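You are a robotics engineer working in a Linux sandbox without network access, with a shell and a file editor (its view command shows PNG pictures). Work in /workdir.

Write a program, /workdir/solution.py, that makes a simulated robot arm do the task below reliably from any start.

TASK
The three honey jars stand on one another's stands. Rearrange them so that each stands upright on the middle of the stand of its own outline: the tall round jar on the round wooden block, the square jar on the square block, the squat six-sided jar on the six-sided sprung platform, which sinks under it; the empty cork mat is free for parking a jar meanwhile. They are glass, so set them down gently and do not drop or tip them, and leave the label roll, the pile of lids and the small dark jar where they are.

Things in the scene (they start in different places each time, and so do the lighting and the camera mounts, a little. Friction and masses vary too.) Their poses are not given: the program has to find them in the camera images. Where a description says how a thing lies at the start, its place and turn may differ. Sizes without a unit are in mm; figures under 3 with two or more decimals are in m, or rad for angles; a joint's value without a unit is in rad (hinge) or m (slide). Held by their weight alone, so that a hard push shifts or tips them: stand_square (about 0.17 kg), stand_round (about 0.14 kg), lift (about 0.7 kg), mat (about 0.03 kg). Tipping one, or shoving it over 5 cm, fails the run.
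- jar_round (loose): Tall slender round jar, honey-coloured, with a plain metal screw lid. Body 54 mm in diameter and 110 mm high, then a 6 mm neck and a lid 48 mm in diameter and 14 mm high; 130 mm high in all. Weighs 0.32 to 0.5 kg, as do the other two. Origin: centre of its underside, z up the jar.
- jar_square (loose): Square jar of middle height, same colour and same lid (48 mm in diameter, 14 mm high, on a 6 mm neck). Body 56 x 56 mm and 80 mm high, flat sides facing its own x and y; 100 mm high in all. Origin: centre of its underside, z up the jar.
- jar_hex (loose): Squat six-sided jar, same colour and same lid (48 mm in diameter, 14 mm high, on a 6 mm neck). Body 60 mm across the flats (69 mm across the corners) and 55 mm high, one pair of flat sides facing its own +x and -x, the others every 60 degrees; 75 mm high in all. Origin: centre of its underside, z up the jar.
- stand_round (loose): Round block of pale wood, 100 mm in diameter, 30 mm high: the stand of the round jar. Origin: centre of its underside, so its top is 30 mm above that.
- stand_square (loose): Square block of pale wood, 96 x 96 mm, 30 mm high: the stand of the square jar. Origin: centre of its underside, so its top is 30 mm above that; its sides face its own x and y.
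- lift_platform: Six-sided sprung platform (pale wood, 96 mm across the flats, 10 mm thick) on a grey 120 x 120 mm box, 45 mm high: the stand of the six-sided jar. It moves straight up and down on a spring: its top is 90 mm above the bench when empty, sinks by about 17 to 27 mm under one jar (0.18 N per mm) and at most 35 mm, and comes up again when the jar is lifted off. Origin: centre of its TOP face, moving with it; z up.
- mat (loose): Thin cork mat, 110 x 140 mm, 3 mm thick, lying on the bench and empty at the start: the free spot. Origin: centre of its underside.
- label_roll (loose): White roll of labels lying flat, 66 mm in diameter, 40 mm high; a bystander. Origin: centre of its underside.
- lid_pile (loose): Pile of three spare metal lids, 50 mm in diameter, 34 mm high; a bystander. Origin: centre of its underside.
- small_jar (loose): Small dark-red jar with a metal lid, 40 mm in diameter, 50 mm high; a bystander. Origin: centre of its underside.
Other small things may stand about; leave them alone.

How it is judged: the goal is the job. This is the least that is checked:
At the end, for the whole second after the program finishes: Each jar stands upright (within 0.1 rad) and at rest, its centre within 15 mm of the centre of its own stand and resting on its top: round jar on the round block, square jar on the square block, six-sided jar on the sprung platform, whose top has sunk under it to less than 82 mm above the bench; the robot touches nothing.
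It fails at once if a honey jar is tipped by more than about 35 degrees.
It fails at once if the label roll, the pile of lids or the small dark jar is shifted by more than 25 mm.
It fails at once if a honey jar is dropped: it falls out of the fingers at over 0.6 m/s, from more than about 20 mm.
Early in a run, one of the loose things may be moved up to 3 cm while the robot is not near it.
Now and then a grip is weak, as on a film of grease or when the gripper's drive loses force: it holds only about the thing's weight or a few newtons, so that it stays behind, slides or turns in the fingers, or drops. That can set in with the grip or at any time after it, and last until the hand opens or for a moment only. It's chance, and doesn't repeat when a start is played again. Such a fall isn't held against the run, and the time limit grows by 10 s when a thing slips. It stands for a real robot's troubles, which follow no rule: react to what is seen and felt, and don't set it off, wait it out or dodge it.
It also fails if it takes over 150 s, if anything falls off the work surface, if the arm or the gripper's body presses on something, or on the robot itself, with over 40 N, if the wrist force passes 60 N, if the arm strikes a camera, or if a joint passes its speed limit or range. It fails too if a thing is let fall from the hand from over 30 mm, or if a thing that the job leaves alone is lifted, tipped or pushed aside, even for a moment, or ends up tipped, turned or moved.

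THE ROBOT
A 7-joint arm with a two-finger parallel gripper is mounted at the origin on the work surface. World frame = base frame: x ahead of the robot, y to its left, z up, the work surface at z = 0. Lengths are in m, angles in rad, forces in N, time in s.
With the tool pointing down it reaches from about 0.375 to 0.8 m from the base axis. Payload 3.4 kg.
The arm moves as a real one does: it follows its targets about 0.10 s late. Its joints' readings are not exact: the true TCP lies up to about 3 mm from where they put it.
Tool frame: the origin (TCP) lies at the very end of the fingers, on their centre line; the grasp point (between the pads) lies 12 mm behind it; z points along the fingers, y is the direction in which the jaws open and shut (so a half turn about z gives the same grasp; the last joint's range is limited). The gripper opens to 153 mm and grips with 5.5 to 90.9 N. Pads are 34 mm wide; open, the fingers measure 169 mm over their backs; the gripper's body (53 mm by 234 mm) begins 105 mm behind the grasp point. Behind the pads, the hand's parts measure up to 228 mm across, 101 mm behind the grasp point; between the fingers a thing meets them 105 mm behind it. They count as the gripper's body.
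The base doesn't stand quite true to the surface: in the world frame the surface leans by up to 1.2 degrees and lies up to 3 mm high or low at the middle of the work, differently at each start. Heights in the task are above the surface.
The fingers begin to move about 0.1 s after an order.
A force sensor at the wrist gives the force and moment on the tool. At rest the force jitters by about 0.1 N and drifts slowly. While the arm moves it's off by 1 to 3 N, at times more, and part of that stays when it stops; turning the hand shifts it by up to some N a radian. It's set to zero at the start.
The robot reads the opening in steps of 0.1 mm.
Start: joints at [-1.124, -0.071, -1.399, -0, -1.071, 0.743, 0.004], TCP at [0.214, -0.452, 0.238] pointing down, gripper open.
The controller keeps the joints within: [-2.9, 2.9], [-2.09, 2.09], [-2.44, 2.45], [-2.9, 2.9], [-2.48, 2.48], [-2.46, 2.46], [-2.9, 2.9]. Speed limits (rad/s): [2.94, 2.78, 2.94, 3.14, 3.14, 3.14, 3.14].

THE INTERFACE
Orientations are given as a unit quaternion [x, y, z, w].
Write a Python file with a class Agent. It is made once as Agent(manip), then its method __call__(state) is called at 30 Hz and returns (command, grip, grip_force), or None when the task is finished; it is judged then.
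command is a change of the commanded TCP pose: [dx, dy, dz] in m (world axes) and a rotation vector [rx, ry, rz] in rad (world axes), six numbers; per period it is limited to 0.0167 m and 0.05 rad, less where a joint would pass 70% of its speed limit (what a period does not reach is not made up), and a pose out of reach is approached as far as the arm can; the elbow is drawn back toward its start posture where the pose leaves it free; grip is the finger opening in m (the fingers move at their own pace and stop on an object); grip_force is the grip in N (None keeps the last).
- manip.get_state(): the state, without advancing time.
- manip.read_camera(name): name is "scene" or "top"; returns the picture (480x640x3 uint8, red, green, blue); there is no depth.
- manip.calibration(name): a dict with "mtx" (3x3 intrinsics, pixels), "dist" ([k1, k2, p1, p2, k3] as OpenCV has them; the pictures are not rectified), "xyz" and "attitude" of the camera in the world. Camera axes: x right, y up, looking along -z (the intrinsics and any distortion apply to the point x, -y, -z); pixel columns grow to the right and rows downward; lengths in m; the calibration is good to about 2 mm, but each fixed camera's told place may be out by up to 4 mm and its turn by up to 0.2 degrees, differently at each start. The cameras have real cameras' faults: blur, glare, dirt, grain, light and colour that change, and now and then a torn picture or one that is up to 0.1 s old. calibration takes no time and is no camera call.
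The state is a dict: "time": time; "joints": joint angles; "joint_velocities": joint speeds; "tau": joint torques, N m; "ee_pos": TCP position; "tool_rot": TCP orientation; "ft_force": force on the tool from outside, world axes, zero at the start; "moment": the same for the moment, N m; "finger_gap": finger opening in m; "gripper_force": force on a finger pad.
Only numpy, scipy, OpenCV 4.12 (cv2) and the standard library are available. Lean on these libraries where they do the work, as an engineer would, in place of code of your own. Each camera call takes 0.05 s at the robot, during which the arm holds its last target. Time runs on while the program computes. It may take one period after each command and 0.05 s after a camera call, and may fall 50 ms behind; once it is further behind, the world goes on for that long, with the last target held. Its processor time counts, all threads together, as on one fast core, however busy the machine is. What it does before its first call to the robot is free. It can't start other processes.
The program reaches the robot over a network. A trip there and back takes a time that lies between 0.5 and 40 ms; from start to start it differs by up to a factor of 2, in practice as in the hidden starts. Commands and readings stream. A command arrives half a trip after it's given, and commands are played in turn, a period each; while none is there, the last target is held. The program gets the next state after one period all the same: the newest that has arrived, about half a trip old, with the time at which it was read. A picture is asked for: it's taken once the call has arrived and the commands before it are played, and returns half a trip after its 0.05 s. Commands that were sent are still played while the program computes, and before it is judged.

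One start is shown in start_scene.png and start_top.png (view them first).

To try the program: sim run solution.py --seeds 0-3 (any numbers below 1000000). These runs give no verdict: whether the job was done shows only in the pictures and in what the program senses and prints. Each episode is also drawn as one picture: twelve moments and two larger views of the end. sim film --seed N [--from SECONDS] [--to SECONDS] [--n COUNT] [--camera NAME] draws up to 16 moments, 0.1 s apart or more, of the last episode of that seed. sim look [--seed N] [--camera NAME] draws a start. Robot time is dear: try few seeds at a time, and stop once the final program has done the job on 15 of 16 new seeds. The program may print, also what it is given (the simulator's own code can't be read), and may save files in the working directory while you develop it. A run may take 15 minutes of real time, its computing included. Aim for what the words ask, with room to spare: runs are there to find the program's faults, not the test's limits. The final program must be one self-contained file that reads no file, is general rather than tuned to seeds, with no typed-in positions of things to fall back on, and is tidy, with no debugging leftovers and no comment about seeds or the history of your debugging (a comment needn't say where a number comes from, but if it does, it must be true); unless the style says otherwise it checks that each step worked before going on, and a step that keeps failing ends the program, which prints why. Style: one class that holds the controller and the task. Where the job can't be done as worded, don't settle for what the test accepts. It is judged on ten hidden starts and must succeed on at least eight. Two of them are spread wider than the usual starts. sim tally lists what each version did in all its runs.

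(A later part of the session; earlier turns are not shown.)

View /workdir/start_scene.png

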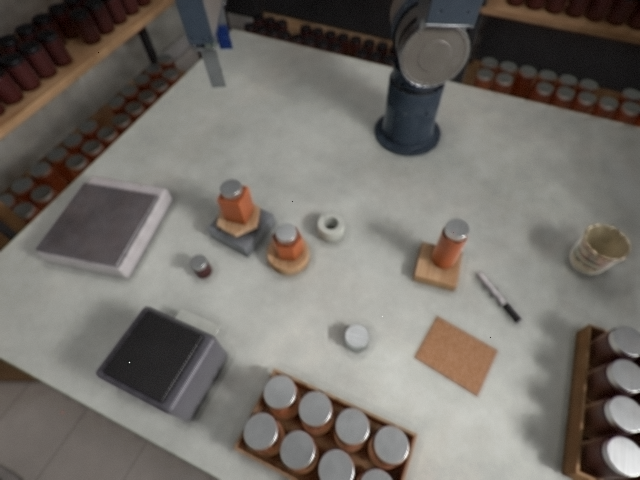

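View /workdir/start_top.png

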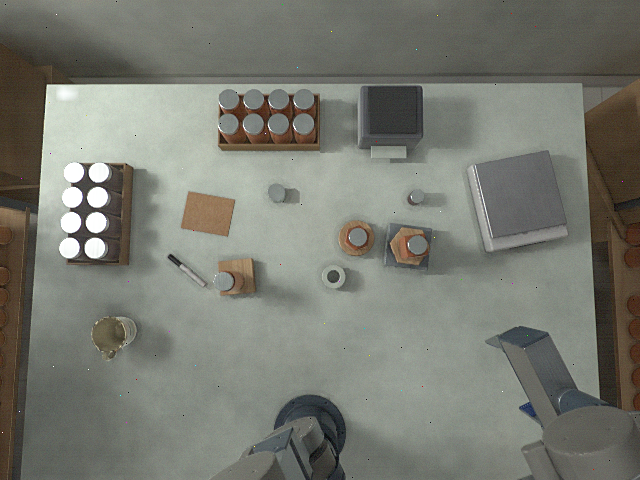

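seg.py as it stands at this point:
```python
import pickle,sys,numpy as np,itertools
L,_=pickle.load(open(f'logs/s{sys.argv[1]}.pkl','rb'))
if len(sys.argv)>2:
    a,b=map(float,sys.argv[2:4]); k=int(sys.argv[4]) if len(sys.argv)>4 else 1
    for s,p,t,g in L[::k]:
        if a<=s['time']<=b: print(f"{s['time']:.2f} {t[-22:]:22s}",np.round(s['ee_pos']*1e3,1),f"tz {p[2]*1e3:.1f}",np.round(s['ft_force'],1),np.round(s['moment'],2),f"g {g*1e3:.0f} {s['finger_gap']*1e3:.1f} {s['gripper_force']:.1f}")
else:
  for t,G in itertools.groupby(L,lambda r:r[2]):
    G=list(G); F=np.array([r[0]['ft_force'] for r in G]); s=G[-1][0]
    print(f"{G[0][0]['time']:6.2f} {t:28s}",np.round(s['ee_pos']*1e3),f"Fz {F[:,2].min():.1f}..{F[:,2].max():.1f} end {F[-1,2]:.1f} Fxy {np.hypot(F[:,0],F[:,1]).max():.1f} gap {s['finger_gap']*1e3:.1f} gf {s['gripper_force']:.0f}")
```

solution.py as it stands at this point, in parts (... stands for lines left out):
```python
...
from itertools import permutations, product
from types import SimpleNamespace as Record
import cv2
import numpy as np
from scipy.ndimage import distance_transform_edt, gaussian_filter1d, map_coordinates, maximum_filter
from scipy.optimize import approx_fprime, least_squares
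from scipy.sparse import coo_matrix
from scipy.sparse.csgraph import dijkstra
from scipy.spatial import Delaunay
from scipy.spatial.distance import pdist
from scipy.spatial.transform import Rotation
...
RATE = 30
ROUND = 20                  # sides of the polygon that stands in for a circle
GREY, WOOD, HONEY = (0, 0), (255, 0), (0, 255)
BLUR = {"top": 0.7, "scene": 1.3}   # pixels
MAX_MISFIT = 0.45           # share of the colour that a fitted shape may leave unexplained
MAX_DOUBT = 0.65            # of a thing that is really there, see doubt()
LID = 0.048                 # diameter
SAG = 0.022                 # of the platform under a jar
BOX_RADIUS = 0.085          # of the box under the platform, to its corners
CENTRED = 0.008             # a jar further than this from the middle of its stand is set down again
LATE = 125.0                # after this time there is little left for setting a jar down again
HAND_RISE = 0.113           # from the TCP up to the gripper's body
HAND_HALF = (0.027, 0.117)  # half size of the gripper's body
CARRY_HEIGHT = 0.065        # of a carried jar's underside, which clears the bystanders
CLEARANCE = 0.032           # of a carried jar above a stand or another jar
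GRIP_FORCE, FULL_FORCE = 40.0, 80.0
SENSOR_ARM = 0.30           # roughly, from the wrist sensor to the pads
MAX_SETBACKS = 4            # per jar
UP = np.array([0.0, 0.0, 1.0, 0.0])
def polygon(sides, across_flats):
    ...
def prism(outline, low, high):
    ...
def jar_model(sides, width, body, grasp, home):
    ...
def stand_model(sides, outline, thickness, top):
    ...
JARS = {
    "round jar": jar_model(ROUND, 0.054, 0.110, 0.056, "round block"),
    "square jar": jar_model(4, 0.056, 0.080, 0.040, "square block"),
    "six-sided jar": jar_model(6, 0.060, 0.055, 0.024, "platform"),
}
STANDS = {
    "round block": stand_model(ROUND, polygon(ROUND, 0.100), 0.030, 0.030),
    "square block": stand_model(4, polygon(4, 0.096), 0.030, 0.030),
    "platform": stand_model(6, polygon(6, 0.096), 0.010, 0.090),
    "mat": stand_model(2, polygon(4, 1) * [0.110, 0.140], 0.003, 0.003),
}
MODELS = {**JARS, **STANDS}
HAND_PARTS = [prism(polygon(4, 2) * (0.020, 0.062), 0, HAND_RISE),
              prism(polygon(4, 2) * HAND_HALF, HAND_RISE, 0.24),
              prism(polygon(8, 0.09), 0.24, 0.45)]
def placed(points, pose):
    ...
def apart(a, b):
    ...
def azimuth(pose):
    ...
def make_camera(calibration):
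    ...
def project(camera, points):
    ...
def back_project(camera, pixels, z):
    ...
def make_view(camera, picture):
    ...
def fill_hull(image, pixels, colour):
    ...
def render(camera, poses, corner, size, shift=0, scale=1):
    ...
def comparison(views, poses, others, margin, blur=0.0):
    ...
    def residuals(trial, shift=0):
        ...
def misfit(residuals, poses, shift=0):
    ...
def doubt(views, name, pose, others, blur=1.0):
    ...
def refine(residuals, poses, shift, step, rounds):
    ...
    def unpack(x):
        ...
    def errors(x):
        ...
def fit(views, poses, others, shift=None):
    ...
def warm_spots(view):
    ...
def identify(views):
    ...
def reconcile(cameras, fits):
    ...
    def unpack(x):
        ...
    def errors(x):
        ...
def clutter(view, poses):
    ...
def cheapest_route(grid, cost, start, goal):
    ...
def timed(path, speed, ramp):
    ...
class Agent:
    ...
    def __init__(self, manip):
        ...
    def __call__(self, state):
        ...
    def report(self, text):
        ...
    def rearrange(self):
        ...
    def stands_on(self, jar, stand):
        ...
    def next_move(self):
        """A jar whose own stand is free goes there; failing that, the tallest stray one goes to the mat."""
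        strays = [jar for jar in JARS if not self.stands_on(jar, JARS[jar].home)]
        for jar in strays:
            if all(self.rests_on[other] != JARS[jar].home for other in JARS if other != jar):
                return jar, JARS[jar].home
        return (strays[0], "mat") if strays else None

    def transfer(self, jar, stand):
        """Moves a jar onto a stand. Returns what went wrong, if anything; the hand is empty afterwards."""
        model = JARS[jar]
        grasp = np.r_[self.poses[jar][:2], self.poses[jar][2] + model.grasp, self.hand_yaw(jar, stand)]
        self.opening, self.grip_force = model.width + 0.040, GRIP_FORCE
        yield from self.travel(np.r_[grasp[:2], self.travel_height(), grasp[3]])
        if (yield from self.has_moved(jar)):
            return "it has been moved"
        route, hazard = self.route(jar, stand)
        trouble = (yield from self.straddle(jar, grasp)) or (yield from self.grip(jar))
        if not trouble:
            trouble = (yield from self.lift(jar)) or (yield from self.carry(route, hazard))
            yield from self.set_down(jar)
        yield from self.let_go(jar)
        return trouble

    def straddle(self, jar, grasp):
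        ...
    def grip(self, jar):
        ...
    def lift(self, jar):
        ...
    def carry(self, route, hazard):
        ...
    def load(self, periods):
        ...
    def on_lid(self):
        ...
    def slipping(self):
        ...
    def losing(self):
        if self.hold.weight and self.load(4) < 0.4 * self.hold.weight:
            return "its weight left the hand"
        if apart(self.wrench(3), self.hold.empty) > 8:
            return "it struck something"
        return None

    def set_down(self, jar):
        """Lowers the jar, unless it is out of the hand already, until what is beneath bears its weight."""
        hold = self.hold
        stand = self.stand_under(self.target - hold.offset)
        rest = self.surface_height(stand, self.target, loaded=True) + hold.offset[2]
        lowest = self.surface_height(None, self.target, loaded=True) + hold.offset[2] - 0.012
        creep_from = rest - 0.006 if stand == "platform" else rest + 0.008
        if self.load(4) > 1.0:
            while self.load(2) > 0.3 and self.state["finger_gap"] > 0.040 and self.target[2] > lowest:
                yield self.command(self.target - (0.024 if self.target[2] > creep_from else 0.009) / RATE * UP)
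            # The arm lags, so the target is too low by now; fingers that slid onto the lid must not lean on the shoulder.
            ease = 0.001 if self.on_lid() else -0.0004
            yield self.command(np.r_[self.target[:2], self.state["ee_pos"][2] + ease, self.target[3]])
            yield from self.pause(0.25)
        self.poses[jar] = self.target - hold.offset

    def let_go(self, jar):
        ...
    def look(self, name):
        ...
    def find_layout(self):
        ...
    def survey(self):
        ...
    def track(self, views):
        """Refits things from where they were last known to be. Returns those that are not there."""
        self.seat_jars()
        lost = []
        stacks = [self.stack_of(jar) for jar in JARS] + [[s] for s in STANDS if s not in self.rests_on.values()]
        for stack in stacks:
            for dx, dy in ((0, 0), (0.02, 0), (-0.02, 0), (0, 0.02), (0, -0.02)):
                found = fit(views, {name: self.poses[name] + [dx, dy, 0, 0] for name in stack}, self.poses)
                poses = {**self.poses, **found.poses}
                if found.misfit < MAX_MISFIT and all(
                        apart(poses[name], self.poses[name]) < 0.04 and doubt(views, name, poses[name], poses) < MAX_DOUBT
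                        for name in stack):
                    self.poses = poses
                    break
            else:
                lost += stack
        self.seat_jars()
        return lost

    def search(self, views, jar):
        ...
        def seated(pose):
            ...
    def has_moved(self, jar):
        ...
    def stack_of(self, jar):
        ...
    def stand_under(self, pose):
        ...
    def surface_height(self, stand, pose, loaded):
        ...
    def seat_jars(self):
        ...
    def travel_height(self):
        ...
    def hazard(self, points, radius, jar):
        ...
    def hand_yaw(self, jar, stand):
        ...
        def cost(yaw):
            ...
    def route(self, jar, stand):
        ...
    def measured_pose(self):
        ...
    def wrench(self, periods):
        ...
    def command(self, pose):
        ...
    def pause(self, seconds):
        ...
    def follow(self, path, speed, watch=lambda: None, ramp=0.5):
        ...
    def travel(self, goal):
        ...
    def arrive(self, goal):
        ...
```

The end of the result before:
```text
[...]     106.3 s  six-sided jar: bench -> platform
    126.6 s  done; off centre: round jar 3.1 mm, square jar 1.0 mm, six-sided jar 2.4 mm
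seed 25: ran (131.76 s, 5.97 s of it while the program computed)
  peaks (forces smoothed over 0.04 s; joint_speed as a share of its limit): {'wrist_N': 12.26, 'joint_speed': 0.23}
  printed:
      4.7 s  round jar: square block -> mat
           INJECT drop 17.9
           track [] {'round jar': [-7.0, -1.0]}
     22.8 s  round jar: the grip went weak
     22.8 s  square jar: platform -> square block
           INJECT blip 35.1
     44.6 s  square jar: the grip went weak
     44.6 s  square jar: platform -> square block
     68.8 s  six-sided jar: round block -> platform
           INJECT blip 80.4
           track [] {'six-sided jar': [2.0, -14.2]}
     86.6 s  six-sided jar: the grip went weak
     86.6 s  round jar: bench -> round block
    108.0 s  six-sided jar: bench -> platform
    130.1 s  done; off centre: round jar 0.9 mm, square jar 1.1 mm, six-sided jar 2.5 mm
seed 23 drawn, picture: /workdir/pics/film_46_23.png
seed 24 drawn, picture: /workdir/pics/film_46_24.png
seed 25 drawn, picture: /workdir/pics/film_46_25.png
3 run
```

```bash
cd /workdir; for s in 23 24; do python3 seg.py $s | awk '{split($0,a,"Fz "); split(a[2],b," "); split(b[1],c,"\\.\\."); if (c[2]+0>14) print}'; echo; done; python3 seg.py 23 | awk '$1>86 && $1<101';  python3 seg.py 24 | awk '$1>31 && $1<41'
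```

View /workdir/pics/film_46_23.png

```text
 37.09 transfer/set_down/pause      [465. 188.  75.] Fz 1.2..38.5 end 1.5 Fxy 6.8 gap 55.3 gf 80
 57.38 transfer/set_down            [432.  64.  71.] Fz -5.0..16.0 end 16.0 Fxy 4.0 gap 56.0 gf 40
 59.52 transfer/set_down/pause      [432.  64.  71.] Fz 1.3..15.3 end 1.3 Fxy 4.9 gap 56.0 gf 40

 37.37 transfer/set_down            [550. -87.  78.] Fz -3.8..20.8 end 20.8 Fxy 5.8 gap 54.8 gf 80
 38.73 transfer/set_down/pause      [551. -87.  78.] Fz 1.7..34.6 end 1.8 Fxy 7.9 gap 54.8 gf 80

 86.18 transfer/has_moved/pause     [543.  46. 238.] Fz -0.5..-0.3 end -0.3 Fxy 0.3 gap 93.9 gf 0
 86.49 transfer/straddle/follow     [543.  47.  58.] Fz -1.2..1.2 end -0.2 Fxy 1.3 gap 93.9 gf 0
 89.49 transfer/straddle/pause      [543.  47.  56.] Fz -0.6..-0.1 end -0.3 Fxy 0.5 gap 93.9 gf 0
 89.89 transfer/grip/pause          [543.  47.  57.] Fz -0.5..-0.1 end -0.3 Fxy 0.6 gap 59.4 gf 0
 91.22 transfer/grip/follow         [544.  47.  57.] Fz -0.6..0.8 end 0.0 Fxy 1.6 gap 57.8 gf 0
 91.46 transfer/grip/pause          [545.  49.  57.] Fz -0.4..2.3 end 2.3 Fxy 1.3 gap 53.5 gf 40
 92.16 transfer/lift/follow         [543.  48.  60.] Fz -4.8..3.6 end -4.5 Fxy 1.2 gap 53.5 gf 40
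 92.59 transfer/lift/pause          [544.  48.  63.] Fz -4.5..-3.9 end -4.2 Fxy 0.4 gap 53.5 gf 40
 93.06 transfer/carry/carry/follow  [ 443. -159.  123.] Fz -5.6..-3.4 end -4.4 Fxy 1.2 gap 53.5 gf 40
 96.96 transfer/carry/carry/arrive/pause [ 443. -160.  123.] Fz -4.4..-4.2 end -4.2 Fxy 0.5 gap 53.5 gf 40
 97.26 transfer/set_down            [ 443. -160.   88.] Fz -4.8..4.0 end 4.0 Fxy 0.7 gap 53.5 gf 40
 99.41 transfer/set_down/pause      [ 443. -160.   88.] Fz 3.7..7.7 end 3.7 Fxy 2.2 gap 53.5 gf 40
 99.67 transfer/let_go/pause        [ 443. -160.   88.] Fz -0.3..3.8 end -0.2 Fxy 1.6 gap 77.7 gf 0
100.01 travel/follow                [ 144. -477.  237.] Fz -2.6..1.8 end -0.5 Fxy 2.3 gap 80.0 gf 0
 31.20 transfer/grip/pause          [ 535. -237.  108.] Fz -0.2..0.2 end -0.2 Fxy 1.2 gap 55.9 gf 40
 31.93 transfer/lift/follow         [ 535. -237.  141.] Fz -3.9..0.3 end -3.4 Fxy 1.3 gap 55.9 gf 40
 33.10 transfer/lift/pause          [ 535. -237.  143.] Fz -4.2..-3.3 end -3.7 Fxy 0.7 gap 55.9 gf 40
 33.57 transfer/carry/carry/follow  [544. -98. 116.] Fz -4.6..0.7 end 0.7 Fxy 1.3 gap 56.8 gf 0
 36.03 transfer/carry/carry/pause   [544. -99. 107.] Fz -15.2..-0.1 end -3.2 Fxy 5.5 gap 54.8 gf 80
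 36.33 transfer/carry/carry/follow  [547. -89. 106.] Fz -4.8..-1.2 end -3.9 Fxy 1.8 gap 54.8 gf 80
 37.17 transfer/carry/carry/pause   [550. -86. 106.] Fz -4.3..-3.4 end -3.4 Fxy 1.3 gap 54.8 gf 80
 37.37 transfer/set_down            [550. -87.  78.] Fz -3.8..20.8 end 20.8 Fxy 5.8 gap 54.8 gf 80
 38.73 transfer/set_down/pause      [551. -87.  78.] Fz 1.7..34.6 end 1.8 Fxy 7.9 gap 54.8 gf 80
 39.00 transfer/let_go/pause        [551. -87.  78.] Fz 0.1..1.8 end 0.3 Fxy 0.8 gap 78.4 gf 0
 39.33 travel/follow                [ 145. -478.  238.] Fz -2.3..2.1 end 0.3 Fxy 2.3 gap 82.0 gf 0
```

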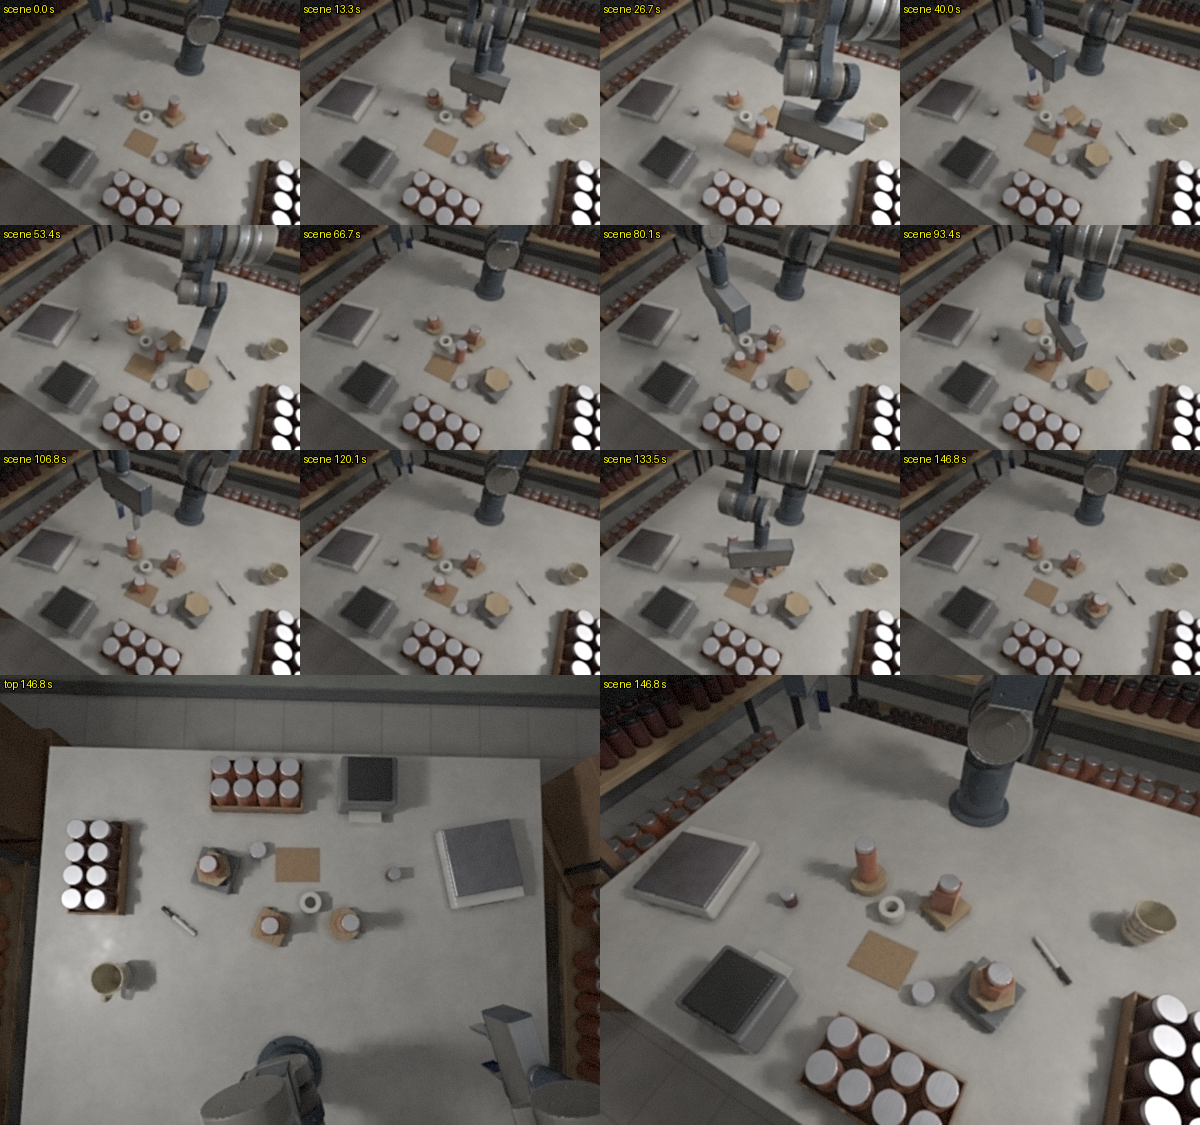

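```bash
cd /workdir; python3 - <<'E'
s=open('solution.py').read()
def rep(a,b):
    global s
    assert s.count(a)==1,(s.count(a),a)
    s=s.replace(a,b)
rep("yield from self.set_down(jar)","yield from self.set_down(jar, speed=0.014 if trouble else 0.024)")
rep("def set_down(self, jar):","def set_down(self, jar, speed):")
rep("(0.024 if self.target[2] > creep_from","(speed if self.target[2] > creep_from")
rep('''        """A jar whose own stand is free goes there; failing that, the tallest stray one goes to the mat."""
        strays = [jar for jar in JARS if not self.stands_on(jar, JARS[jar].home)]
''','''        """A jar whose own stand is free goes there, else the tallest stray one to the mat. Centring comes last."""
        strays = ([jar for jar in JARS if self.rests_on[jar] != JARS[jar].home]
                  or [jar for jar in JARS if not self.stands_on(jar, JARS[jar].home)])
''')
rep('''            # The arm lags, so the target is too low by now; fingers that slid onto the lid must not lean on the shoulder.
''','''            # The arm lags, so the target is too low by now. Fingers on the lid must not lean on the shoulder.
''')
rep('''                if found.misfit < MAX_MISFIT and all(
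                        apart(poses[name], self.poses[name]) < 0.04 and doubt(views, name, poses[name], poses) < MAX_DOUBT
                        for name in stack):
''','''                near = all(apart(poses[name], self.poses[name]) < 0.04 for name in stack)
                real = all(doubt(views, name, poses[name], poses) < MAX_DOUBT for name in stack)
                if near and real and found.misfit < MAX_MISFIT:
''')
open('solution.py','w').write(s)
E
cat solution.py | sed -n '1,85p;285,740p'; awk 'length>120' solution.py
```

```text
"""Puts each of three honey jars on the stand of its own outline, parking one on the mat meanwhile.

Things are found by fitting their known shapes to the colour in both cameras. A jar is gripped by
its body, carried low and round the other things, and set down by feel.
A pose is [x, y, z, yaw]: of a jar's underside, of a stand's top, or of the TCP pointing down.
"""
from itertools import permutations, product
from types import SimpleNamespace as Record

import cv2
import numpy as np
from scipy.ndimage import distance_transform_edt, gaussian_filter1d, map_coordinates, maximum_filter
from scipy.optimize import approx_fprime, least_squares
from scipy.sparse import coo_matrix
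from scipy.sparse.csgraph import dijkstra
from scipy.spatial import Delaunay
from scipy.spatial.distance import pdist
from scipy.spatial.transform import Rotation

cv2.setNumThreads(1)

RATE = 30
ROUND = 20                  # sides of the polygon that stands in for a circle
GREY, WOOD, HONEY = (0, 0), (255, 0), (0, 255)
BLUR = {"top": 0.7, "scene": 1.3}   # pixels
MAX_MISFIT = 0.45           # share of the colour that a fitted shape may leave unexplained
MAX_DOUBT = 0.65            # of a thing that is really there, see doubt()
LID = 0.048                 # diameter
SAG = 0.022                 # of the platform under a jar
BOX_RADIUS = 0.085          # of the box under the platform, to its corners
CENTRED = 0.008             # a jar further than this from the middle of its stand is set down again
LATE = 125.0                # after this time there is little left for setting a jar down again
HAND_RISE = 0.113           # from the TCP up to the gripper's body
HAND_HALF = (0.027, 0.117)  # half size of the gripper's body
CARRY_HEIGHT = 0.065        # of a carried jar's underside, which clears the bystanders
CLEARANCE = 0.032           # of a carried jar above a stand or another jar
GRIP_FORCE, FULL_FORCE = 40.0, 80.0
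SENSOR_ARM = 0.30           # roughly, from the wrist sensor to the pads
MAX_SETBACKS = 4            # per jar
UP = np.array([0.0, 0.0, 1.0, 0.0])


# ---------------------------------------------------------------- shapes

def polygon(sides, across_flats):
    """Corners of a regular polygon with a flat side facing +x."""
    angles = (np.arange(sides) + 0.5) * 2 * np.pi / sides
    return across_flats / 2 / np.cos(np.pi / sides) * np.c_[np.cos(angles), np.sin(angles)]


def prism(outline, low, high):
    return np.vstack([np.c_[outline, np.full(len(outline), z)] for z in (low, high)])


def jar_model(sides, width, body, grasp, home):
    """grasp is the height of the fingertips on the jar, which puts the pads above its centre of mass."""
    outline = polygon(sides, width)
    parts = [(prism(outline, 0, body), HONEY), (prism(polygon(ROUND, LID), body + 0.006, body + 0.020), GREY)]
    return Record(parts=parts, sides=sides, radius=np.hypot(*outline[0]), width=width,
                  height=body + 0.020, grasp=grasp, home=home)


def stand_model(sides, outline, thickness, top):
    return Record(parts=[(prism(outline, -thickness, 0), WOOD)], sides=sides, radius=np.hypot(*outline[0]),
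                  outline=outline, height=0.0, top=top)


JARS = {
    "round jar": jar_model(ROUND, 0.054, 0.110, 0.056, "round block"),
    "square jar": jar_model(4, 0.056, 0.080, 0.040, "square block"),
    "six-sided jar": jar_model(6, 0.060, 0.055, 0.024, "platform"),
}
STANDS = {
    "round block": stand_model(ROUND, polygon(ROUND, 0.100), 0.030, 0.030),
    "square block": stand_model(4, polygon(4, 0.096), 0.030, 0.030),
    "platform": stand_model(6, polygon(6, 0.096), 0.010, 0.090),
    "mat": stand_model(2, polygon(4, 1) * [0.110, 0.140], 0.003, 0.003),
}
MODELS = {**JARS, **STANDS}
HAND_PARTS = [prism(polygon(4, 2) * (0.020, 0.062), 0, HAND_RISE),
              prism(polygon(4, 2) * HAND_HALF, HAND_RISE, 0.24),
              prism(polygon(8, 0.09), 0.24, 0.45)]


def placed(points, pose):
    for u, v, radius in [] if circles is None else np.rint(circles[0] / 2).astype(int).tolist():
        if not known[min(v, 479), min(u, 639)]:
            cv2.circle(discs, (u, v), radius, 255, -1)
    metres = view.camera.xyz[2] / view.camera.focal[0]
    return [distance_transform_edt(mask == 0) * metres for mask in (edges * (1 - known), discs)]


# ---------------------------------------------------------------- routes

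def cheapest_route(grid, cost, start, goal):
    """A smooth line of xy points from start to goal over a grid of costs per metre."""
    index = np.arange(cost.size).reshape(cost.shape)
    links = [(index[1:], index[:-1]), (index[:, 1:], index[:, :-1]),
             (index[1:, 1:], index[:-1, :-1]), (index[1:, :-1], index[:-1, 1:])]
    a, b = (np.concatenate([link[side].ravel() for link in links]) for side in (0, 1))
    cells = grid.reshape(-1, 2)
    graph = coo_matrix((apart(cells[a], cells[b]) * (cost.flat[a] + cost.flat[b]), (a, b)), (cost.size, cost.size))
    first, last = (apart(cells, end).argmin() for end in (start, goal))
    toward_goal = dijkstra(graph, directed=False, indices=last, return_predecessors=True)[1]
    chain = [first]
    while chain[-1] != last:
        chain.append(toward_goal[chain[-1]])
    line = np.pad(np.vstack([start[:2], cells[chain[1:-1]], goal[:2]]), ((12, 12), (0, 0)), "reflect", reflect_type="odd")
    return gaussian_filter1d(line, 2.5, axis=0)[12:-12]


def timed(path, speed, ramp):
    """A pose for each period along a path, with a soft start and stop of ramp seconds each."""
    path = np.asarray(path)
    along = np.r_[0, np.cumsum(np.linalg.norm(np.diff(path, axis=0) * [1, 1, 1, 0.3], axis=1))]
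    pace = np.convolve(np.ones(int(along[-1] / speed * RATE) + 1), np.hanning(int(ramp * RATE) + 2)[1:-1])
    return np.column_stack([np.interp(np.cumsum(pace) / pace.sum() * along[-1], along, axis) for axis in path.T])


class Agent:
    """The task is a generator that yields one command per period; a RuntimeError ends it."""

    def __init__(self, manip):
        self.manip = manip
        self.cameras = {name: make_camera(manip.calibration(name)) for name in BLUR}
        self.state = None
        self.wrenches = []          # the latest wrist forces and moments
        self.target = None          # commanded TCP pose
        self.lookout = None         # TCP pose at which the arm hides nothing from the cameras
        self.opening, self.grip_force = 0.100, GRIP_FORCE
        self.bench = None           # z = bench . [x, y, 1]
        self.poses = {}
        self.rests_on = {}          # jar -> stand, or None for the bench
        self.clutter = None         # distances in the top view from edges and from bystanders
        self.hold = None            # what is known of the jar in the fingers
        self.task = self.rearrange()

    def __call__(self, state):
        self.state = state
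        self.wrenches = self.wrenches[-7:] + [np.r_[state["ft_force"], state["moment"]]]
        try:
            return next(self.task), self.opening, self.grip_force
        except StopIteration:
            return None
        except RuntimeError as reason:
            print(f"Stopped: {reason}")
            return None

    def report(self, text):
        print(f"{self.state['time']:5.1f} s  {text}")

    # ------------------------------------------------------------ task

    def rearrange(self):
        self.target = start = self.measured_pose()
        self.lookout = np.r_[placed(start[:3], [0, 0, 0, -0.15]), start[3] - 0.15]
        yield from self.travel(self.lookout)
        yield from self.find_layout()
        setbacks = dict.fromkeys(JARS, 0)
        while move := self.next_move():
            jar, stand = move
            self.report(f"{jar}: {self.rests_on[jar] or 'bench'} -> {stand}")
            trouble = yield from self.transfer(jar, stand)
            yield from self.travel(self.lookout)
            yield from self.survey()
            if not self.stands_on(jar, stand):
                trouble = trouble or "it is not on the middle of its stand"
                setbacks[jar] += 1
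                self.report(f"{jar}: {trouble}")
                if setbacks[jar] > MAX_SETBACKS:
                    raise RuntimeError(f"moving the {jar} keeps failing: {trouble}")
        self.report("done; off centre: " + ", ".join(
            f"{jar} {apart(self.poses[jar], self.poses[JARS[jar].home]) * 1000:.1f} mm" for jar in JARS))

    def stands_on(self, jar, stand):
        """Anywhere on the mat, or on the middle of a stand."""
        tolerance = CENTRED if self.state["time"] < LATE else 1.5 * CENTRED
        return self.rests_on[jar] == stand and (stand == "mat" or apart(self.poses[jar], self.poses[stand]) < tolerance)

    def next_move(self):
        """A jar whose own stand is free goes there, else the tallest stray one to the mat. Centring comes last."""
        strays = ([jar for jar in JARS if self.rests_on[jar] != JARS[jar].home]
                  or [jar for jar in JARS if not self.stands_on(jar, JARS[jar].home)])
        for jar in strays:
            if all(self.rests_on[other] != JARS[jar].home for other in JARS if other != jar):
                return jar, JARS[jar].home
        return (strays[0], "mat") if strays else None

    def transfer(self, jar, stand):
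        """Moves a jar onto a stand. Returns what went wrong, if anything; the hand is empty afterwards."""
        model = JARS[jar]
        grasp = np.r_[self.poses[jar][:2], self.poses[jar][2] + model.grasp, self.hand_yaw(jar, stand)]
        self.opening, self.grip_force = model.width + 0.040, GRIP_FORCE
        yield from self.travel(np.r_[grasp[:2], self.travel_height(), grasp[3]])
        if (yield from self.has_moved(jar)):
            return "it has been moved"
        route, hazard = self.route(jar, stand)
        trouble = (yield from self.straddle(jar, grasp)) or (yield from self.grip(jar))
        if not trouble:
            trouble = (yield from self.lift(jar)) or (yield from self.carry(route, hazard))
            yield from self.set_down(jar, speed=0.014 if trouble else 0.024)
        yield from self.let_go(jar)
        return trouble

    def straddle(self, jar, grasp):
        """Lowers the open fingers round the jar, slowly while their tips pass its lid and shoulder."""
        top, free = self.poses[jar][2] + JARS[jar].height, self.wrench(8)
        for z, speed in ((top + 0.012, 0.15), (grasp[2], 0.05)):
            goal = np.r_[grasp[:2], z, grasp[3]]
            if (yield from self.follow([goal], speed, lambda: self.wrench(2)[2] - free[2] > 4, ramp=0.3)):
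                yield from self.follow([self.measured_pose() + 0.005 * UP], 0.4, ramp=0.04)
                yield from self.pause(0.3)
                return "the fingers struck something on the way down"
        yield from self.pause(0.4)
        return None

    def grip(self, jar):
        """Closes until one finger touches, moves the hand over to the jar's middle, then grips."""
        width, free = JARS[jar].width, self.wrench(6)
        jaw = np.array([np.sin(self.target[3]), -np.cos(self.target[3]), 0, 0])
        while self.state["finger_gap"] > width + 0.003 and self.opening > width - 0.010:
            moment = (self.wrench(1) - free)[3:]
            push = (moment[0] * jaw[1] - moment[1] * jaw[0]) / SENSOR_ARM
            if abs(push) > 0.25:
                self.opening = self.state["finger_gap"]
                yield from self.follow([self.target + np.sign(push) * (self.opening - width) / 2 * jaw], 0.04, ramp=0.2)
                break
            self.opening -= 0.001
            yield from self.pause(1 / RATE)
        while self.opening > width - 0.025:
            self.opening -= 0.002
            yield from self.pause(1 / RATE)
        yield from self.pause(0.2)
        gap = self.state["finger_gap"]
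        if not -0.004 < gap - width < 0.011:
            return f"the fingers closed to {gap * 1000:.0f} mm, which is not its width"
        self.hold = Record(gap=gap, empty=free[:3], weight=None, offset=self.target - self.poses[jar])
        return self.slipping()

    def lift(self, jar):
        """Raises the jar just clear of its stand and weighs it."""
        rise = 0.035 if self.rests_on[jar] == "platform" else 0.006
        if trouble := (yield from self.follow([self.target + rise * UP], 0.04, self.slipping, ramp=0.3)):
            return trouble
        yield from self.pause(0.45)
        if self.load(6) < 2.2:
            return "it did not come up with the hand"
        self.hold.weight = self.load(6)
        return self.slipping()

    def carry(self, route, hazard):
        """Takes the jar along the route. If it slips, stops and makes for the nearest place to stand it on."""
        hold = self.hold
        path = route + hold.offset
        trouble = ((yield from self.follow(path[:1], 0.08, self.slipping, ramp=0.3))
                   or (yield from self.follow(path, 0.11, self.slipping, ramp=0.6)))
        if not trouble:
            yield from self.arrive(path[-1])
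            trouble = self.slipping()
        if not trouble:
            hold.empty[2] = self.wrench(5)[2] + hold.weight
            return None
        self.grip_force = FULL_FORCE
        yield from self.follow([np.r_[self.state["ee_pos"][:2], self.target[2:]]], 0.4, ramp=0.04)
        yield from self.pause(0.3)
        here = apart(path, self.target).argmin()
        there = (apart(path, self.target) + 0.03 * hazard).argmin()
        if there != here and not self.losing():
            sunk = 0.040 if self.on_lid() else 0.0
            stretch = path[np.linspace(here, there, abs(there - here) + 1).round().astype(int)]
            yield from self.follow(stretch + sunk * UP, 0.08, self.losing, ramp=0.3)
            yield from self.pause(0.2)
        return trouble

    def load(self, periods):
        """The weight that hangs from the hand."""
        return self.hold.empty[2] - self.wrench(periods)[2]

    def on_lid(self):
        """Whether the jar has slid down so far that the fingers are off its body."""
        return self.state["finger_gap"] < LID + 0.003

    def slipping(self):
        if self.state["gripper_force"] < 0.6 * GRIP_FORCE:
            return "the grip went weak"
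        if abs(self.state["finger_gap"] - self.hold.gap) > 0.002:
            return "it slipped in the fingers"
        return self.losing()

    def losing(self):
        if self.hold.weight and self.load(4) < 0.4 * self.hold.weight:
            return "its weight left the hand"
        if apart(self.wrench(3), self.hold.empty) > 8:
            return "it struck something"
        return None

    def set_down(self, jar, speed):
        """Lowers the jar, unless it is out of the hand already, until what is beneath bears its weight."""
        hold = self.hold
        stand = self.stand_under(self.target - hold.offset)
        rest = self.surface_height(stand, self.target, loaded=True) + hold.offset[2]
        lowest = self.surface_height(None, self.target, loaded=True) + hold.offset[2] - 0.012
        creep_from = rest - 0.006 if stand == "platform" else rest + 0.008
        if self.load(4) > 1.0:
            while self.load(2) > 0.3 and self.state["finger_gap"] > 0.040 and self.target[2] > lowest:
                yield self.command(self.target - (speed if self.target[2] > creep_from else 0.009) / RATE * UP)
            # The arm lags, so the target is too low by now. Fingers on the lid must not lean on the shoulder.
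            ease = 0.001 if self.on_lid() else -0.0004
            yield self.command(np.r_[self.target[:2], self.state["ee_pos"][2] + ease, self.target[3]])
            yield from self.pause(0.25)
        self.poses[jar] = self.target - hold.offset

    def let_go(self, jar):
        self.hold = None
        self.opening = max(self.opening, JARS[jar].width + 0.026)
        for _ in range(2 * RATE):
            if self.state["finger_gap"] > self.opening - 0.002:
                return
            yield from self.pause(1 / RATE)
        raise RuntimeError("the fingers do not open")

    # ------------------------------------------------------------ looking

    def look(self, name):
        """The median of three pictures, which is rid of a torn one."""
        pictures = [self.manip.read_camera(name) for _ in range(3)]
        return make_view(self.cameras[name], np.sort(pictures, axis=0)[1])

    def find_layout(self):
        for _ in range(3):
            fits = identify({name: self.look(name) for name in self.cameras})
            yield from self.pause(0.1)
            if fits:
                break
        else:
            raise RuntimeError("cannot find the mat and the three jars on one another's stands")
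        self.cameras, self.bench, self.poses = reconcile(self.cameras, fits)
        self.rests_on = {jar: stand for f in fits[1:] for stand, jar in [f.poses]}
        yield from self.survey()

    def survey(self):
        """Finds every jar and stand again with both cameras."""
        for _ in range(3):
            views = {name: self.look(name) for name in self.cameras}
            lost = self.track(views)
            for jar in JARS:
                if any(apart(self.poses[jar], self.poses[name]) < 0.15 for name in lost):
                    self.search(views, jar)
            lost = self.track(views)
            yield from self.pause(0.1)
            if not lost:
                self.clutter = clutter(views["top"], self.poses)
                return
        raise RuntimeError(f"cannot make out the {' and the '.join(lost)}; a jar may have fallen over")

    def track(self, views):
        """Refits things from where they were last known to be. Returns those that are not there."""
        self.seat_jars()
        lost = []
        stacks = [self.stack_of(jar) for jar in JARS] + [[s] for s in STANDS if s not in self.rests_on.values()]
        for stack in stacks:
            for dx, dy in ((0, 0), (0.02, 0), (-0.02, 0), (0, 0.02), (0, -0.02)):
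                found = fit(views, {name: self.poses[name] + [dx, dy, 0, 0] for name in stack}, self.poses)
                poses = {**self.poses, **found.poses}
                near = all(apart(poses[name], self.poses[name]) < 0.04 for name in stack)
                real = all(doubt(views, name, poses[name], poses) < MAX_DOUBT for name in stack)
                if near and real and found.misfit < MAX_MISFIT:
                    self.poses = poses
                    break
            else:
                lost += stack
        self.seat_jars()
        return lost

    def search(self, views, jar):
        """Tries the jar at spots all round its last one, fits it at the likeliest and keeps the best."""
        def seated(pose):
            return np.r_[pose[:2], self.surface_height(self.stand_under(pose), pose, loaded=True), pose[3]]

        steps = np.linspace(-0.09, 0.09, 13)
        trials = [seated(self.poses[jar] + [dx, dy, 0, 0]) for dx, dy in product(steps, steps)]
        trials.sort(key=lambda pose: doubt(views, jar, pose, self.poses, blur=2.0))
        fitted = [seated(fit(views, {jar: pose}, self.poses).poses[jar]) for pose in trials[:4]]
        self.poses[jar] = min(fitted, key=lambda pose: doubt(views, jar, pose, self.poses))

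    def has_moved(self, jar):
        """Whether the scene camera, looking past the hand, sees the jar away from where it was."""
        view = self.look("scene")
        for points in HAND_PARTS:
            fill_hull(view.hidden, project(view.camera, placed(points, self.target)), 1)
        view.hidden = cv2.dilate(view.hidden, np.ones((7, 7), np.uint8))
        u, v = project(view.camera, self.poses[jar][:3])[0].astype(int).clip(0, (639, 479))
        if view.hidden[v, u]:
            return False
        found = fit({"scene": view}, {name: self.poses[name] for name in self.stack_of(jar)}, self.poses)
        yield from self.pause(0.1)
        return apart(found.poses[jar], self.poses[jar]) > 0.008

    # ------------------------------------------------------------ geometry of the job

    def stack_of(self, jar):
        return [name for name in (self.rests_on[jar], jar) if name]

    def stand_under(self, pose):
        for name, model in STANDS.items():
            outline = placed(prism(model.outline, 0, 0), self.poses[name])[:, :2]
            if cv2.pointPolygonTest(cv2.convexHull(np.float32(outline)), tuple(pose[:2].tolist()), False) >= 0:
                return name
        return None

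    def surface_height(self, stand, pose, loaded):
        """Of the stand's top, or of the bench if stand is None."""
        top = STANDS[stand].top if stand else 0.0
        return self.bench @ [pose[0], pose[1], 1] + top - SAG * (loaded and stand == "platform")

    def seat_jars(self):
        """Works out what each jar stands on, and from that the heights of jars and stands."""
        self.rests_on = {jar: self.stand_under(self.poses[jar]) for jar in JARS}
        for name, pose in self.poses.items():
            stand = self.rests_on.get(name, name)
            pose[2] = self.surface_height(stand, pose, loaded=stand in self.rests_on.values())

    def travel_height(self):
        return max([self.lookout[2]] + [self.poses[j][2] + JARS[j].height + 0.04 for j in self.rests_on])

    def hazard(self, points, radius, jar):
        """How bad it would be for a disc of this radius to come down on the bench at each of these xy points."""
        flat = points.reshape(-1, 2)
        pixels = project(self.cameras["top"], np.c_[flat, np.full(len(flat), 0.03)])
        total = np.zeros(len(flat))
        for distances, weight in zip(self.clutter, (3, 10)):
            room = map_coordinates(distances, pixels.T[::-1], order=1, mode="nearest") - radius
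            total += weight * np.clip(1 - room / 0.02, 0, 2)
        for name in MODELS.keys() - {jar, "mat"}:
            room = apart(flat, self.poses[name]) - radius - (BOX_RADIUS if name == "platform" else MODELS[name].radius)
            total += 200 * np.clip(1 - room / 0.045, 0, 2) if name in JARS else 12 * np.clip(1 - room / 0.015, 0, 1)
        return total.reshape(points.shape[:-1])

    def hand_yaw(self, jar, stand):
        """One yaw for taking and setting down: pads on flat sides, hand clear of other things, wrist within range."""
        model, ends = JARS[jar], [self.poses[jar], self.poses[stand]]
        pitch = 2 * np.pi / model.sides
        neutral = np.pi + (azimuth(ends[0]) + azimuth(ends[1])) / 2
        first = neutral + (self.poses[jar][3] - np.pi / 2 - neutral) % pitch
        fingers = np.array(list(product((-0.012, 0.012), np.array([-1, 1]) * (model.width / 2 + 0.024), [0])))

        def cost(yaw):
            total = 0.02 * abs(yaw - neutral)
            if self.rests_on[jar] is None:
                total += 0.02 * self.hazard(placed(fingers, np.r_[ends[0][:3], yaw])[:, :2], 0.005, jar).sum()
            for end, other in product(ends, JARS.keys() - {jar}):
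                local = placed(self.poses[other][:3] - end[:3], [0, 0, 0, -yaw])
                total += 2 * max(0.0, JARS[other].radius + 0.03 - apart(fingers, local).min())
                if self.poses[other][2] + JARS[other].height > end[2] + model.grasp + HAND_RISE - 0.025:
                    total += 5 * max(0.0, 0.06 - np.linalg.norm(np.maximum(np.abs(local[:2]) - HAND_HALF, 0)))
            return total

        return min((yaw for yaw in first + pitch * np.arange(-10, 10) if abs(yaw - neutral) < 1.6), key=cost)

    def route(self, jar, stand):
        """Poses of the jar from above its place to above the stand, low and over bare bench, and the hazard at each."""
        model, start, goal = JARS[jar], self.poses[jar], self.poses[stand]
        grid = np.dstack(np.mgrid[0.0:0.85:0.008, -0.7:0.7:0.008])
        beyond_reach = np.maximum(np.abs(np.linalg.norm(grid, axis=2) - 0.575) - 0.195, 0)
        # Outside the patch between the base and the job's things, what is seen may be too tall to pass over.
        outside = Delaunay([(0, 0)] + [pose[:2] for pose in self.poses.values()]).find_simplex(grid) < 0
        cost = 1 + self.hazard(grid, model.radius, jar) * np.where(outside, 20, 1) + 20000 * beyond_reach
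        line = cheapest_route(grid, cost, start, goal)

        floor = line @ self.bench[:2] + self.bench[2] + CARRY_HEIGHT
        for name in MODELS.keys() - {jar, "mat"}:
            pose, other = self.poses[name], MODELS[name]
            top = pose[2] + other.height if name in JARS else self.surface_height(name, pose, loaded=False)
            over = apart(line, pose) < other.radius + model.radius + 0.022
            floor = np.maximum(floor, np.where(over, top + CLEARANCE, top + 0.025 - HAND_RISE - model.grasp))
        floor = gaussian_filter1d(maximum_filter(floor, 5), 1.3, mode="nearest")
        hazard = self.hazard(line, model.radius, jar)
        hazard[[0, -1]] = 0
        return np.c_[line, floor, np.full(len(line), start[3])], hazard

    # ------------------------------------------------------------ motion

    def measured_pose(self):
        x_axis = Rotation.from_quat(self.state["tool_rot"]).apply([1, 0, 0])
        return np.r_[self.state["ee_pos"], azimuth(-x_axis) + np.pi]

    def wrench(self, periods):
        return np.mean(self.wrenches[-periods:], axis=0)

    def command(self, pose):
        change, self.target = pose - self.target, pose
        return np.r_[change[:3], 0, 0, change[3]]

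    def pause(self, seconds):
        for _ in range(round(seconds * RATE)):
            yield np.zeros(6)

    def follow(self, path, speed, watch=lambda: None, ramp=0.5):
        """Moves along the path. Stops early and returns what watch() gives if that is anything."""
        for pose in timed([self.target, *path], speed, ramp):
            if alarm := watch():
                return alarm
            yield self.command(pose)
        return None

    def travel(self, goal):
        """Takes the empty hand up and round the base, above everything, to the goal."""
        high = max(self.travel_height(), goal[2])
        if self.target[2] < high - 0.005:
            yield from self.follow([self.target + (high - self.target[2]) * UP], 0.20, ramp=0.35)
        ends = [[np.hypot(*pose[:2]), azimuth(pose), high, pose[3]] for pose in (self.target, goal)]
        radius, angle, z, yaw = np.linspace(*ends, 30).T
        arc = np.c_[radius * np.cos(angle), radius * np.sin(angle), z, yaw]
        yield from self.follow([*arc, goal], 0.40, ramp=0.6)
        yield from self.arrive(goal)

    def arrive(self, goal):
        """Lets the arm settle and makes up for what it fell short."""
        for _ in range(3):
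            yield from self.pause(0.3)
            error = goal - self.measured_pose()
            error[3] = (error[3] + np.pi) % (2 * np.pi) - np.pi
            if np.linalg.norm(error * [1, 1, 1, 0.1]) < 0.003:
                return
            self.target = goal - error
            yield from self.follow([goal], 0.15)
        raise RuntimeError(f"the arm cannot reach {np.round(goal[:3], 3)}")
    line = np.pad(np.vstack([start[:2], cells[chain[1:-1]], goal[:2]]), ((12, 12), (0, 0)), "reflect", reflect_type="odd")
```

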